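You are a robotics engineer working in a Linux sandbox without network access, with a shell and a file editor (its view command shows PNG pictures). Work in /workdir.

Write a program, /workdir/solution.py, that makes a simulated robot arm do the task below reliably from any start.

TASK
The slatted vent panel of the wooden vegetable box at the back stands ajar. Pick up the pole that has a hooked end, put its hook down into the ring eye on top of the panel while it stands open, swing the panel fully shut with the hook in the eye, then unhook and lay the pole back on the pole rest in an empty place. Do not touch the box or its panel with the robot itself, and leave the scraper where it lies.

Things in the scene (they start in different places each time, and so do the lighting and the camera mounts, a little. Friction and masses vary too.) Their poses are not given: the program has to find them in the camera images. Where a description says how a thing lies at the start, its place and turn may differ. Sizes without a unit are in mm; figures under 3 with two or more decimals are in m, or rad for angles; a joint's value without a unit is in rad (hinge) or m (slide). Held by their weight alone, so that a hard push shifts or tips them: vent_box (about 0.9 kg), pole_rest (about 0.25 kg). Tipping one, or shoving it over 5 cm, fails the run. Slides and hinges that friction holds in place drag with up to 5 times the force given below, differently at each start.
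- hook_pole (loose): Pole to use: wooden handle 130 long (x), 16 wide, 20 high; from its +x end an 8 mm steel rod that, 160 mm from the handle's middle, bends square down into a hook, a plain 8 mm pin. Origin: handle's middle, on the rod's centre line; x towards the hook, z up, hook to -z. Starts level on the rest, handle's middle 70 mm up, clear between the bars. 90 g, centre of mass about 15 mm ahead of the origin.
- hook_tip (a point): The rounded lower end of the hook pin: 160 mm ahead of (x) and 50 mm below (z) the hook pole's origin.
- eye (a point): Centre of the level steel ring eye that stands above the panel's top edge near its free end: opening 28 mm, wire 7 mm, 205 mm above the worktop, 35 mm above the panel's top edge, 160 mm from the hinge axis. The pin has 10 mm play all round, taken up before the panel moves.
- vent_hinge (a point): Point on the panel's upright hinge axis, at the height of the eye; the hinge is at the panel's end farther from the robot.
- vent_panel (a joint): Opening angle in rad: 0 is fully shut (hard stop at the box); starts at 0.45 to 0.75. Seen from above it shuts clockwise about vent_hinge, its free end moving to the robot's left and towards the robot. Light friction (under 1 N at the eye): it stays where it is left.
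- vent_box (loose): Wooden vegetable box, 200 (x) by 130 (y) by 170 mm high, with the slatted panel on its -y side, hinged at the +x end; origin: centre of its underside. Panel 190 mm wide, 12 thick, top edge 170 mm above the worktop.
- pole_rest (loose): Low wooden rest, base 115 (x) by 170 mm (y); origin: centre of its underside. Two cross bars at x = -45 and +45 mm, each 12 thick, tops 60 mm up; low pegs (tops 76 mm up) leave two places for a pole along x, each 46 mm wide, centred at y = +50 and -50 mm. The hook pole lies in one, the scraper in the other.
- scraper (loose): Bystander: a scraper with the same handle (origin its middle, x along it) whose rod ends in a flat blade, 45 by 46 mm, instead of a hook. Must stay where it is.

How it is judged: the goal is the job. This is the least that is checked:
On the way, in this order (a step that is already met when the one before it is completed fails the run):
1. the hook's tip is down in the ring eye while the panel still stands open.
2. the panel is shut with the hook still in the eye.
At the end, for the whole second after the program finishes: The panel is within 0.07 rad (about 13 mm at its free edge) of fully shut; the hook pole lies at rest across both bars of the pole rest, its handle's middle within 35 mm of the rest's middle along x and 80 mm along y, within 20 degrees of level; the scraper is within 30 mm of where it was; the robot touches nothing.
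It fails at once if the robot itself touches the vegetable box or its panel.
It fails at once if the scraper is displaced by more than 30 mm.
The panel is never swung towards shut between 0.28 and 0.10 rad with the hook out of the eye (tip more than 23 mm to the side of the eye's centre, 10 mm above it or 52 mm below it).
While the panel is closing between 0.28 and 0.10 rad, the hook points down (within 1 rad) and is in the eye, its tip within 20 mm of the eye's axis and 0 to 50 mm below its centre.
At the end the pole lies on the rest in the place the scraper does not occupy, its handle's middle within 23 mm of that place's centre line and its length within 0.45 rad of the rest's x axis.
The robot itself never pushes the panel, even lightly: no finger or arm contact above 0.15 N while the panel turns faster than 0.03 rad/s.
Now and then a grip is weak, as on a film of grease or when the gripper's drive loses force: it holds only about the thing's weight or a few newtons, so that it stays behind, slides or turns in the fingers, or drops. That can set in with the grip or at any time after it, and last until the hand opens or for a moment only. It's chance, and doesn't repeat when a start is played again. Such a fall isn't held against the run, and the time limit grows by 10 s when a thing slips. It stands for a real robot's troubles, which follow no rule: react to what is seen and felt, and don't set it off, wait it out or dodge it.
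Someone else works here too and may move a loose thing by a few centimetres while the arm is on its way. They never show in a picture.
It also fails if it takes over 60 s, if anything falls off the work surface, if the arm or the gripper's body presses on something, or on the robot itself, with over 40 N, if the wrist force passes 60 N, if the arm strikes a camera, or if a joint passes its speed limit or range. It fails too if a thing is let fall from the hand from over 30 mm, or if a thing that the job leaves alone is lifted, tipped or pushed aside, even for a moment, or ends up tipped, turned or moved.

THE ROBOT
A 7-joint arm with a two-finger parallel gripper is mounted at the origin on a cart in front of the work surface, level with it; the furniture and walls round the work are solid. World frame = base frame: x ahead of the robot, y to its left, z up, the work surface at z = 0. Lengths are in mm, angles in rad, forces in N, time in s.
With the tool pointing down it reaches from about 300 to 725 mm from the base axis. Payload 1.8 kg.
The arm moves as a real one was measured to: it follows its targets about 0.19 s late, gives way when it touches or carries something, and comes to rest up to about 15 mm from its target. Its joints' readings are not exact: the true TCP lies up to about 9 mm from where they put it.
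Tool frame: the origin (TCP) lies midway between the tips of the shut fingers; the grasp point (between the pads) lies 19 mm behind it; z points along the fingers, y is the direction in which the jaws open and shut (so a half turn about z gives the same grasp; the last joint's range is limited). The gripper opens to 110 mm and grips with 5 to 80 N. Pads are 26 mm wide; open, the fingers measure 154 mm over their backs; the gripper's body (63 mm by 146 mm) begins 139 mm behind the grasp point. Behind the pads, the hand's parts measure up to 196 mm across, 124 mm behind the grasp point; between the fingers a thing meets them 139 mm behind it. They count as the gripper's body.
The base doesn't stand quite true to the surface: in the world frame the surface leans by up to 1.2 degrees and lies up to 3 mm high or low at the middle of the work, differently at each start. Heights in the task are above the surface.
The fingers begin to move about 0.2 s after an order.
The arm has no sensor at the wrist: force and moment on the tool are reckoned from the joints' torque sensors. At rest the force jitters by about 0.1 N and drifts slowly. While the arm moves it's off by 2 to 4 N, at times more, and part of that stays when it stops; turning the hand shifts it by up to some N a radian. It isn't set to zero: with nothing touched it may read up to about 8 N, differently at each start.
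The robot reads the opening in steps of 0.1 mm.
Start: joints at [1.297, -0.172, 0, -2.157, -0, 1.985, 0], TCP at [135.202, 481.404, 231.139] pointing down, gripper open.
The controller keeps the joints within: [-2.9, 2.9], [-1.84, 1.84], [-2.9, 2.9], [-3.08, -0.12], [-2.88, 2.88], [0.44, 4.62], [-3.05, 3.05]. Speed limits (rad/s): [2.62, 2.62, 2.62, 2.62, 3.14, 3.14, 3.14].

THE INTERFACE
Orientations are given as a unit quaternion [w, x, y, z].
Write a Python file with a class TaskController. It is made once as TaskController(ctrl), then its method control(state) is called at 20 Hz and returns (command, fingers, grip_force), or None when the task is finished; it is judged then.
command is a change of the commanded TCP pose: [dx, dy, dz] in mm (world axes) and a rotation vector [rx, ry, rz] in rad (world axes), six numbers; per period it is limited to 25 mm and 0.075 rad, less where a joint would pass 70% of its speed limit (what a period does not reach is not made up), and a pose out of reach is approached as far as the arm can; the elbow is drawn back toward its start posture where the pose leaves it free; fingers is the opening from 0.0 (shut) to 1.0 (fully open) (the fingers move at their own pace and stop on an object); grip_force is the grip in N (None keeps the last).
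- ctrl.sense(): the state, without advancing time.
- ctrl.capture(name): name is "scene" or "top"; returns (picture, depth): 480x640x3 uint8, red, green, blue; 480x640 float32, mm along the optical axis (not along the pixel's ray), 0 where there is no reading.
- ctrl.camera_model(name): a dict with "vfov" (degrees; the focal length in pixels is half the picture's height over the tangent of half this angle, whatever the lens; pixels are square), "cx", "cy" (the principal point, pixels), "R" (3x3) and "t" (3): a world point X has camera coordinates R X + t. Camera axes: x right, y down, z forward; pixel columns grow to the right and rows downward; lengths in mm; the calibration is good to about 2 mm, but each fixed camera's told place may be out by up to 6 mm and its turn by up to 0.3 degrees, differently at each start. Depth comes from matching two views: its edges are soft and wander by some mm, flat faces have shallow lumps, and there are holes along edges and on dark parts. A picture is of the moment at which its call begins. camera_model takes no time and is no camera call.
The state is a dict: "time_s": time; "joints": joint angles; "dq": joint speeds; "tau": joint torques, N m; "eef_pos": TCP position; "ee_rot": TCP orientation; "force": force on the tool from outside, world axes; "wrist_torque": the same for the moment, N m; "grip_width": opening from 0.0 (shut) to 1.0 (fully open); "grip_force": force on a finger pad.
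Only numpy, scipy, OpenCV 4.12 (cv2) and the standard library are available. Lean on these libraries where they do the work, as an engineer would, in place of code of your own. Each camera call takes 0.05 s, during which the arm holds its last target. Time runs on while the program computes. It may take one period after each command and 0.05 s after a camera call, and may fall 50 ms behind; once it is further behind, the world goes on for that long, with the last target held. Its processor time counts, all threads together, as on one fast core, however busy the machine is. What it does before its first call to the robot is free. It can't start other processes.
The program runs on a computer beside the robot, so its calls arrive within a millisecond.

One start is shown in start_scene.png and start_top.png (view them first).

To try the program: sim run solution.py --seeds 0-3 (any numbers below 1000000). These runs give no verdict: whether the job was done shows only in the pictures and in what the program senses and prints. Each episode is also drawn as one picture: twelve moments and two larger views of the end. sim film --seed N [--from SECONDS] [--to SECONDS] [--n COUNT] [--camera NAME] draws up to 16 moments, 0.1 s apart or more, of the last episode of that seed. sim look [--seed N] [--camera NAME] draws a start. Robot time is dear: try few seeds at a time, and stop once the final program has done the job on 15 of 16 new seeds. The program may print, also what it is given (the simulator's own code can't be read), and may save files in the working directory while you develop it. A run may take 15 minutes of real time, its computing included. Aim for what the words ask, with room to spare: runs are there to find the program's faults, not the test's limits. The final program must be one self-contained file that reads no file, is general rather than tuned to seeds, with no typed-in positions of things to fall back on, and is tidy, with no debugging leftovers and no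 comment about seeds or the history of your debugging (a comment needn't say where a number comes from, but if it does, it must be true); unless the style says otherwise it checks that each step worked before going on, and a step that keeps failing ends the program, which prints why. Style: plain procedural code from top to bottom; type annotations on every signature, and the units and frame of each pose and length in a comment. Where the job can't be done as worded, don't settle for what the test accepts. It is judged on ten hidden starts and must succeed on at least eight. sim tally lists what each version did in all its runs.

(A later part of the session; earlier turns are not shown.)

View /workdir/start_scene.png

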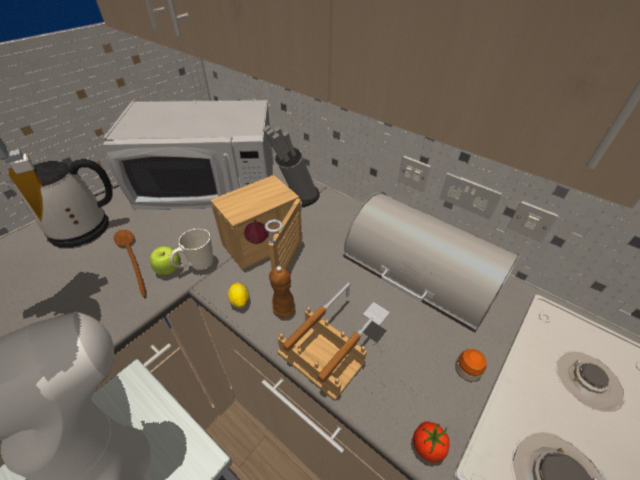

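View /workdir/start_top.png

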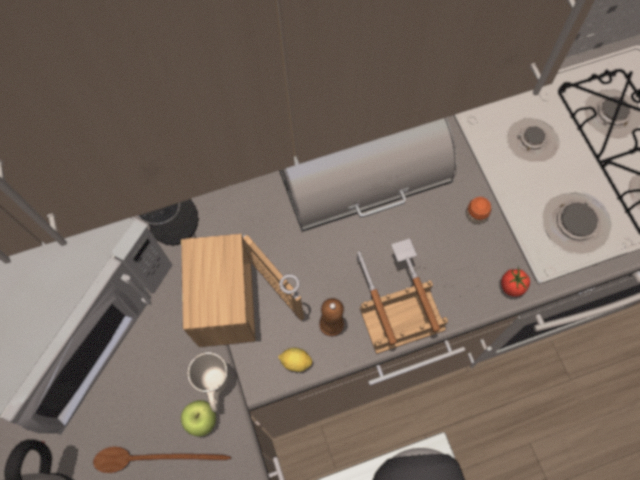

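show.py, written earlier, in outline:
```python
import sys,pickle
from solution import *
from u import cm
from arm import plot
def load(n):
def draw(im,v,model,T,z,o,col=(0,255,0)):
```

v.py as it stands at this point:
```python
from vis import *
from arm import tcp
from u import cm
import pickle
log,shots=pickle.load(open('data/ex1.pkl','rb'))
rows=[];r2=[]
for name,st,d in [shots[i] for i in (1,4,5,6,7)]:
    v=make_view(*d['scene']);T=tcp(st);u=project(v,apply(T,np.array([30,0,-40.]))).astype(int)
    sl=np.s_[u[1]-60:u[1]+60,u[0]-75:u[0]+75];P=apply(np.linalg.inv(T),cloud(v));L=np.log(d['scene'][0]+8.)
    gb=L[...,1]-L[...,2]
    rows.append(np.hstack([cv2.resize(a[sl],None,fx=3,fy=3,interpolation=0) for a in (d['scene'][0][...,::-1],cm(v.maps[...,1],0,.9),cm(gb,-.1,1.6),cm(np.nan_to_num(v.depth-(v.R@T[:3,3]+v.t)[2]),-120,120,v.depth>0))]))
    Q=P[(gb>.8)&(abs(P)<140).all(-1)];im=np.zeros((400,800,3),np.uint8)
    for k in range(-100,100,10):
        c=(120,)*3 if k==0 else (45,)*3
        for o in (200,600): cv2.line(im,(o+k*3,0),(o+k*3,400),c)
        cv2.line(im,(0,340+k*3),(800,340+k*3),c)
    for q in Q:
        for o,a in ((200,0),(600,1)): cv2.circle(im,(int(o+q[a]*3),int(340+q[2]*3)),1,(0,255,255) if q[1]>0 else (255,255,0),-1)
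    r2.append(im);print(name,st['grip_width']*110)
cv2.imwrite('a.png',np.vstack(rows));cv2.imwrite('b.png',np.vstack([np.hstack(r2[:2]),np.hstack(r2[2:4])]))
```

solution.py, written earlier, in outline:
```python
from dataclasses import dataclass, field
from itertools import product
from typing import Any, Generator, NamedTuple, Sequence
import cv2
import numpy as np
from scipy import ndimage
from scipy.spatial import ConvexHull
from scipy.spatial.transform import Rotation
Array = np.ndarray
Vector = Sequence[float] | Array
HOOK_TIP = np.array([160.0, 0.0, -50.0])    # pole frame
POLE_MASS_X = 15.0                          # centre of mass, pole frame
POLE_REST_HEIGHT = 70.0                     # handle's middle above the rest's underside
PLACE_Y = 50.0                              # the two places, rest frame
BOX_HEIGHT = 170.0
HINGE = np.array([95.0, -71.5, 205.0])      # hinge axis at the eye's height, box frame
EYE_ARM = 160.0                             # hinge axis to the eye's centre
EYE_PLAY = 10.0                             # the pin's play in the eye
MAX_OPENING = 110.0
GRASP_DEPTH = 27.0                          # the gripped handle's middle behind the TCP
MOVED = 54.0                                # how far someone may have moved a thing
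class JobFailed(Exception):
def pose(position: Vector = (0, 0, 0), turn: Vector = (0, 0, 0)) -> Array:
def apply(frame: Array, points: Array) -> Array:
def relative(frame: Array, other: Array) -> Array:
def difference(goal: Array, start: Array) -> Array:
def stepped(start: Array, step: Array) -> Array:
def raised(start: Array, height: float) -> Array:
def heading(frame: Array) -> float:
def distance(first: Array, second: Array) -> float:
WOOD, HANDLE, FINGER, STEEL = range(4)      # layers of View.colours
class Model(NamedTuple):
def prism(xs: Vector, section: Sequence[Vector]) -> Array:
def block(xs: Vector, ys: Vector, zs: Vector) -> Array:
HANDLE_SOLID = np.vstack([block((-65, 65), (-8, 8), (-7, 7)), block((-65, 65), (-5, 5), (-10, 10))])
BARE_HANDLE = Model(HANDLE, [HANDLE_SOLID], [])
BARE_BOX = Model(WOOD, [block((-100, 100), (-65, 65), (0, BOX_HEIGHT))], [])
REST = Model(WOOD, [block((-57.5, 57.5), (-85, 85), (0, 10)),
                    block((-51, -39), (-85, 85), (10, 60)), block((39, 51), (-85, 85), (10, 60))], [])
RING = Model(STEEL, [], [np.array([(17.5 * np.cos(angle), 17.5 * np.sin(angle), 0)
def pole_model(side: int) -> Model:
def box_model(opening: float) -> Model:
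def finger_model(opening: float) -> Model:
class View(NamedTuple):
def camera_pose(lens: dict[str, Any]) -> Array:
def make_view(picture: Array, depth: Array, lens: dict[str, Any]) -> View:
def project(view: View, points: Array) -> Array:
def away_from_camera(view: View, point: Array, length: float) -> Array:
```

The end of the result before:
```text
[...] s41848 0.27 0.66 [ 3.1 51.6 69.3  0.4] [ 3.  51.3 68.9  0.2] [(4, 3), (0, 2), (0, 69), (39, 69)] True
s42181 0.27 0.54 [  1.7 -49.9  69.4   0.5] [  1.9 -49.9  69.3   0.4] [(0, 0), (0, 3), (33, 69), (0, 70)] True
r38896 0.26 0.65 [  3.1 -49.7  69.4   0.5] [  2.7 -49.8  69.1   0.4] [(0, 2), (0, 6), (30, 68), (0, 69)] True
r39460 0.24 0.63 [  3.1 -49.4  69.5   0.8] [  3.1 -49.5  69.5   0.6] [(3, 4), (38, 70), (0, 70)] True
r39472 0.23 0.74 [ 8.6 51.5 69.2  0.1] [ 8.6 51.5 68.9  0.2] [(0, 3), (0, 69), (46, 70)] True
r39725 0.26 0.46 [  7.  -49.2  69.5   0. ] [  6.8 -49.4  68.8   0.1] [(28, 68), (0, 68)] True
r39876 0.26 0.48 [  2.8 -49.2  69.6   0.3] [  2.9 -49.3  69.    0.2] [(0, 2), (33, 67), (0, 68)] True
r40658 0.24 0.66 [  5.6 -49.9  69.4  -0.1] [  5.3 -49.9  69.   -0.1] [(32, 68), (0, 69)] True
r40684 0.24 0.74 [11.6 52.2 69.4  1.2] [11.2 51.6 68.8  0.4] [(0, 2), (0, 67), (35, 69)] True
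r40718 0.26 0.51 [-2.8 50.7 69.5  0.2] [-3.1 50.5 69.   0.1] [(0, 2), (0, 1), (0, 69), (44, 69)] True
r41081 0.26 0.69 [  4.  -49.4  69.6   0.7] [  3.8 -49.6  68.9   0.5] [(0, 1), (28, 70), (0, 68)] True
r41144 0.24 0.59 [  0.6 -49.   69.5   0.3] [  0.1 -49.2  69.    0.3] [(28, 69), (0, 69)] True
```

```bash
cd /workdir; cat > v.py <<'E'
from show import *
import solution
f0=solution.fit;rows=[]
for n in ('41253','39363'):
    d=pickle.load(open(f'data/s{n}.pkl','rb'));v=make_view(*d);o=np.array([240,250]);sl=np.s_[250:430,240:460];im=cv2.resize(d[0][sl][...,::-1],None,fx=4,fy=4)
    def f(v,m,g,dd):
        r=f0(v,m,g,dd);print(n,g[:3,3],g[:3,0]*100,r[0][:3,3],round(r[1],2));draw(im,v,m,g,4,o,(255,0,0));draw(im,v,m,r[0],4,o);return r
    solution.fit=f;find_handles(v,find_worktop(v));rows.append(np.hstack([im,cv2.resize(cm(v.colours[...,1],-.3,.3)[sl],None,fx=4,fy=4)]))
cv2.imwrite('a.png',np.vstack(rows))
E
python3 v.py
```

View /workdir/a.png

```text
41253 [251.8 378.2  -7.6] [57.1 82.1  2.1] [253.9 375.4 -10.5] 0.48
41253 [291.2 433.8  -5.7] [58.2 81.3  3. ] [300.8 458.8  -7.7] 0.43
41253 [287.7 427.8  -5.4] [58.9 80.7  3.5] [284.6 433.1  -6.6] 0.44
41253 [ 436.7 -205.1   72.1] [99.8 -5.2 -3.9] [ 438.  -204.4   69.1] 0.94
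39363 [278.9 434.8  -8.5] [51.8 85.5  0.3] [276.3 433.6 -11.3] 0.65
39363 [ 431.2 -238.6   72. ] [ 98.    6.5 -19.1] [ 428.9 -238.7   74.2] 0.95
39363 [ 435.8 -338.2   68.8] [100.    2.7   0.4] [ 436.  -338.    69.5] 0.98
```

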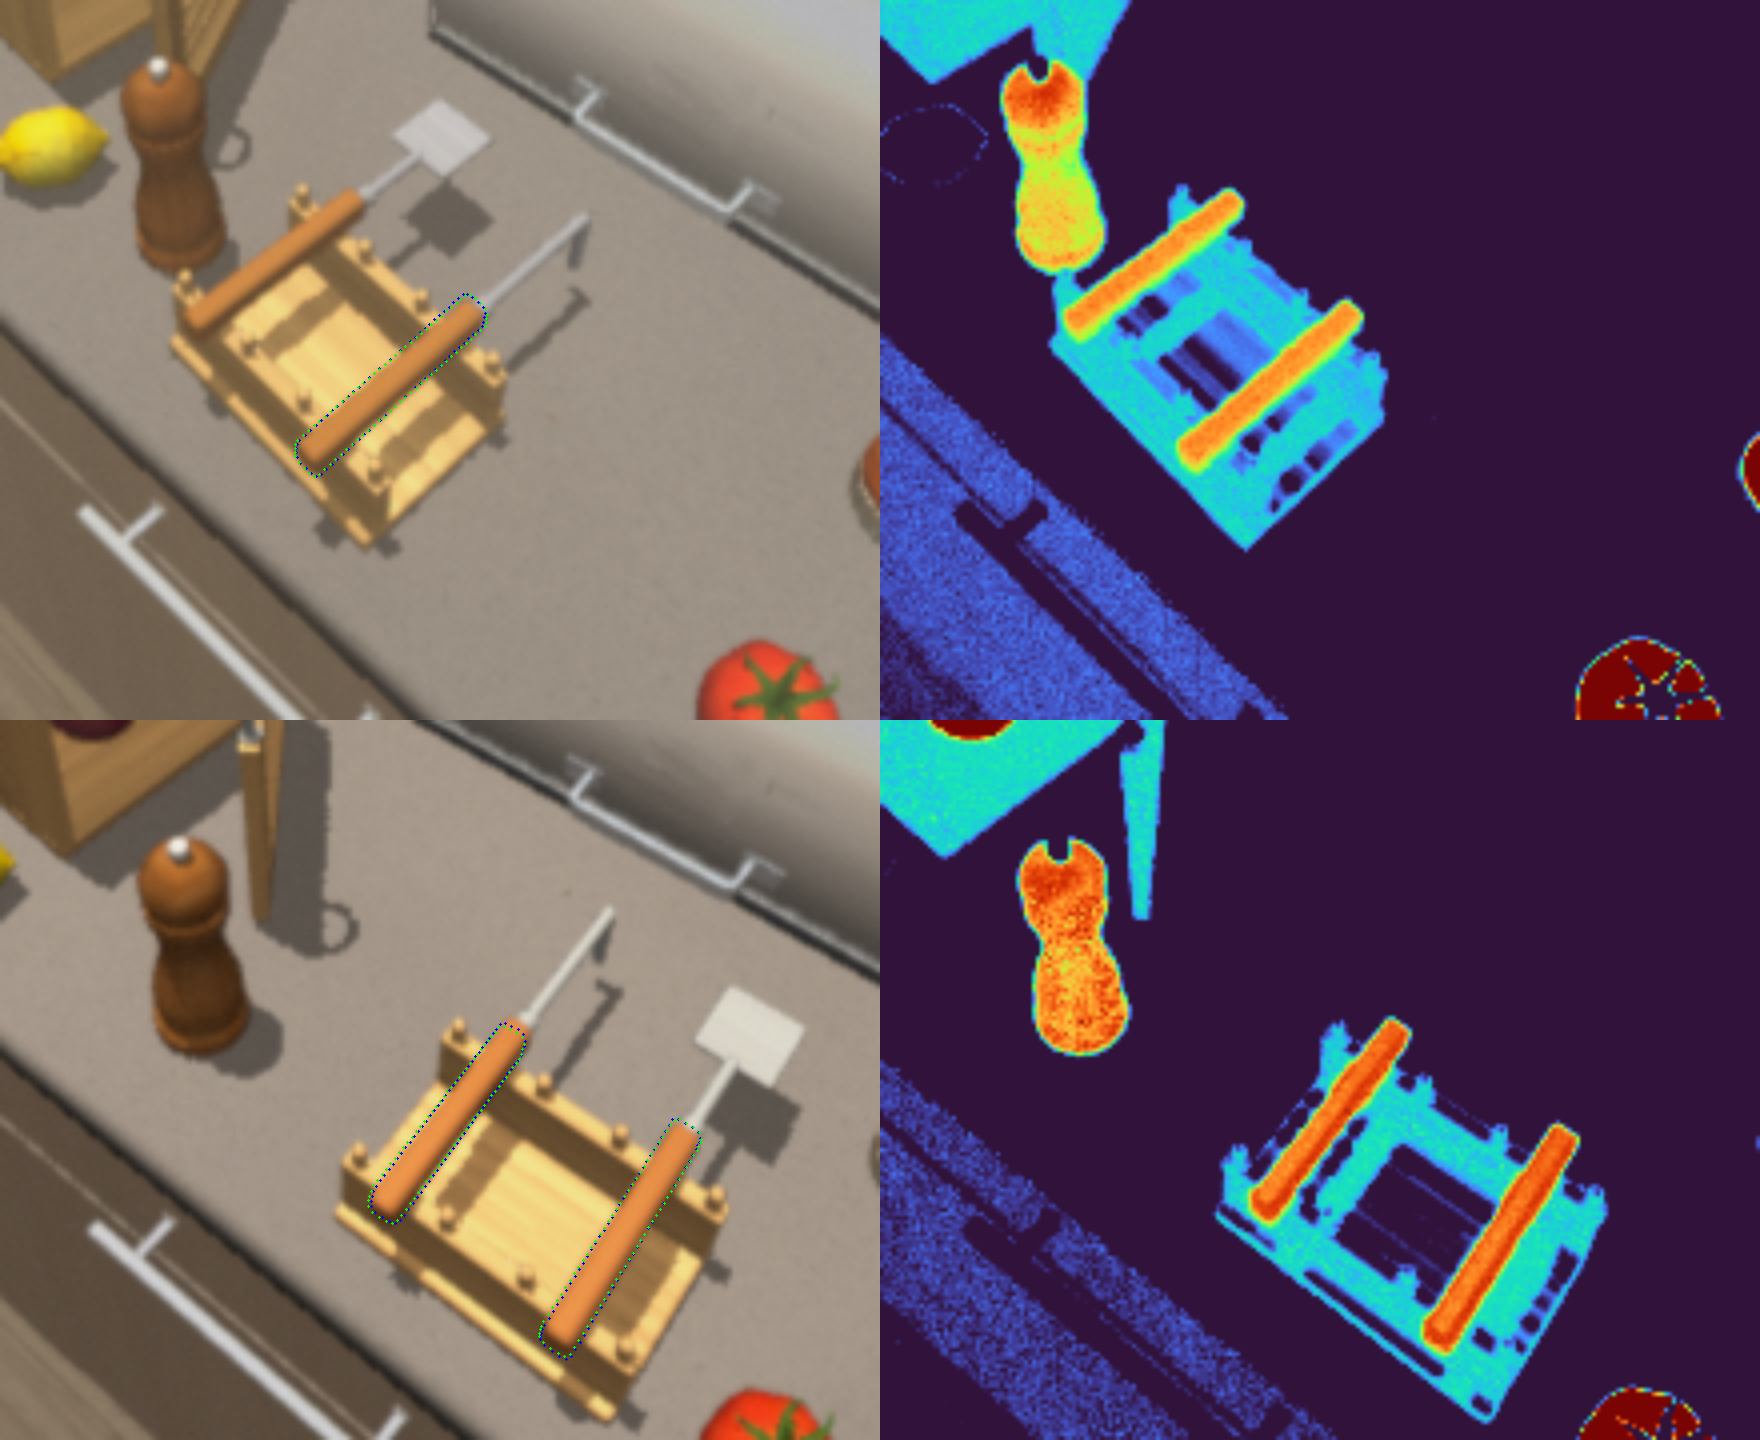

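```bash
cd /workdir; cat > v.py <<'E'
from show import *
for n in ('41253','39363','41297'):
    v=make_view(*pickle.load(open(f'data/s{n}.pkl','rb')))
    m=ndimage.binary_erosion(v.colours[...,HANDLE]>0);P=v.cloud[m];ok=(abs(P[:,2]-70)<20)&(P[:,1]<-90)&(P[:,1]>-360)&(abs(P[:,0]-440)<80)
    for seed in P[ok][::40]:
        near=P[np.linalg.norm(P-seed,axis=1)<50];print(n,seed,len(near),np.sqrt(np.linalg.eigvalsh(np.cov(near.T))))
E
python3 v.py
```

```text
41253 [ 513.1 -100.    61.7] 98 [ 2.7  7.7 13.5]
41253 [ 497.3 -116.7   73.5] 134 [ 2.7  7.7 17.6]
41253 [ 467.5 -105.8   74. ] 203 [ 2.5 10.4 25.7]
41253 [ 464.6 -111.8   66.9] 209 [ 2.5 11.2 26.1]
41253 [ 436.3 -113.3   79.5] 232 [ 2.8  9.8 29.5]
41253 [ 415.8 -108.2   77.2] 186 [ 2.8  9.1 24. ]
41253 [ 407.1 -110.5   73.5] 164 [ 2.8  8.4 21.2]
41253 [ 393.9 -108.3   74.6] 135 [ 2.9  7.9 17.2]
41253 [ 472.7 -205.7   76.5] 193 [ 2.9  6.3 21.4]
41253 [ 464.2 -212.3   78.3] 213 [ 2.8  6.2 23. ]
41253 [ 451.3 -211.8   77.5] 247 [ 2.7  6.7 26.2]
41253 [ 443.2 -210.8   69.9] 263 [ 2.7  6.5 27.6]
41253 [ 417.7 -196.2   64.5] 269 [ 3.   6.4 27.3]
41253 [ 403.6 -205.1   78.2] 239 [ 3.1  6.4 23.9]
41253 [ 389.5 -203.7   79.3] 204 [ 2.9  6.8 20.3]
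41253 [ 376.  -202.1   79.8] 158 [ 2.6  5.8 15.9]
39363 [ 505.1 -235.2   57.2] 95 [ 2.6  8.1 15.4]
39363 [ 471.7 -236.8   74.7] 203 [ 3.6  7.1 21.5]
39363 [ 465.2 -243.7   75. ] 218 [ 3.7  6.8 22.4]
39363 [ 456.3 -244.9   72.2] 238 [ 3.8  6.4 24. ]
39363 [ 432.5 -238.    77.7] 284 [ 3.9  5.1 27.8]
39363 [ 422.5 -240.3   74.3] 304 [ 3.9  4.9 29.6]
39363 [ 488.7 -336.7   80. ] 188 [ 3.   8.9 16. ]
39363 [ 411.2 -241.5   67.2] 284 [ 3.8  4.9 27.5]
39363 [ 486.1 -342.7   69.7] 192 [ 3.   8.9 16.4]
39363 [ 466.8 -331.9   73.9] 257 [ 3.4  8.2 22.1]
39363 [ 465.4 -342.4   81.6] 262 [ 3.4  8.1 22.6]
39363 [ 375.8 -237.    75.5] 179 [ 3.6  4.8 16.7]
39363 [ 455.  -333.7   64.5] 298 [ 3.7  8.  25.4]
39363 [ 369.9 -239.4   66.3] 162 [ 3.7  4.9 14.8]
39363 [ 433.4 -331.9   68.2] 325 [ 3.8  7.7 27.2]
39363 [ 429.8 -344.    74.4] 341 [ 3.8  7.5 28.6]
39363 [ 409.1 -337.4   80.3] 319 [ 3.6  6.1 26.5]
39363 [ 398.3 -337.7   78.4] 282 [ 3.4  6.2 22.9]
39363 [ 383.1 -333.8   79. ] 238 [ 3.2  6.1 18.8]
39363 [ 374.7 -336.5   81.9] 209 [ 3.2  5.8 16.4]
39363 [ 372.3 -340.1   68.4] 200 [ 3.2  6.4 15.5]
41297 [ 507.  -156.1   72.1] 101 [ 2.8  5.4 12.8]
41297 [ 489.  -169.4   78.7] 153 [ 3.1  7.  16.9]
41297 [ 461.5 -165.1   85.2] 214 [ 3.   7.2 24.7]
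41297 [ 451.  -159.4   72.1] 235 [ 3.2  7.3 26.8]
41297 [ 434.4 -172.6   84.1] 263 [ 3.2  7.1 28.9]
41297 [ 413.2 -170.7   87. ] 235 [ 3.2  6.2 26. ]
41297 [ 399.9 -170.7   85.4] 194 [ 3.1  6.2 20.7]
41297 [ 387.1 -170.4   82.8] 168 [ 3.2  6.3 16.9]
41297 [ 383.1 -179.    77.8] 158 [ 3.3  6.  15.6]
```

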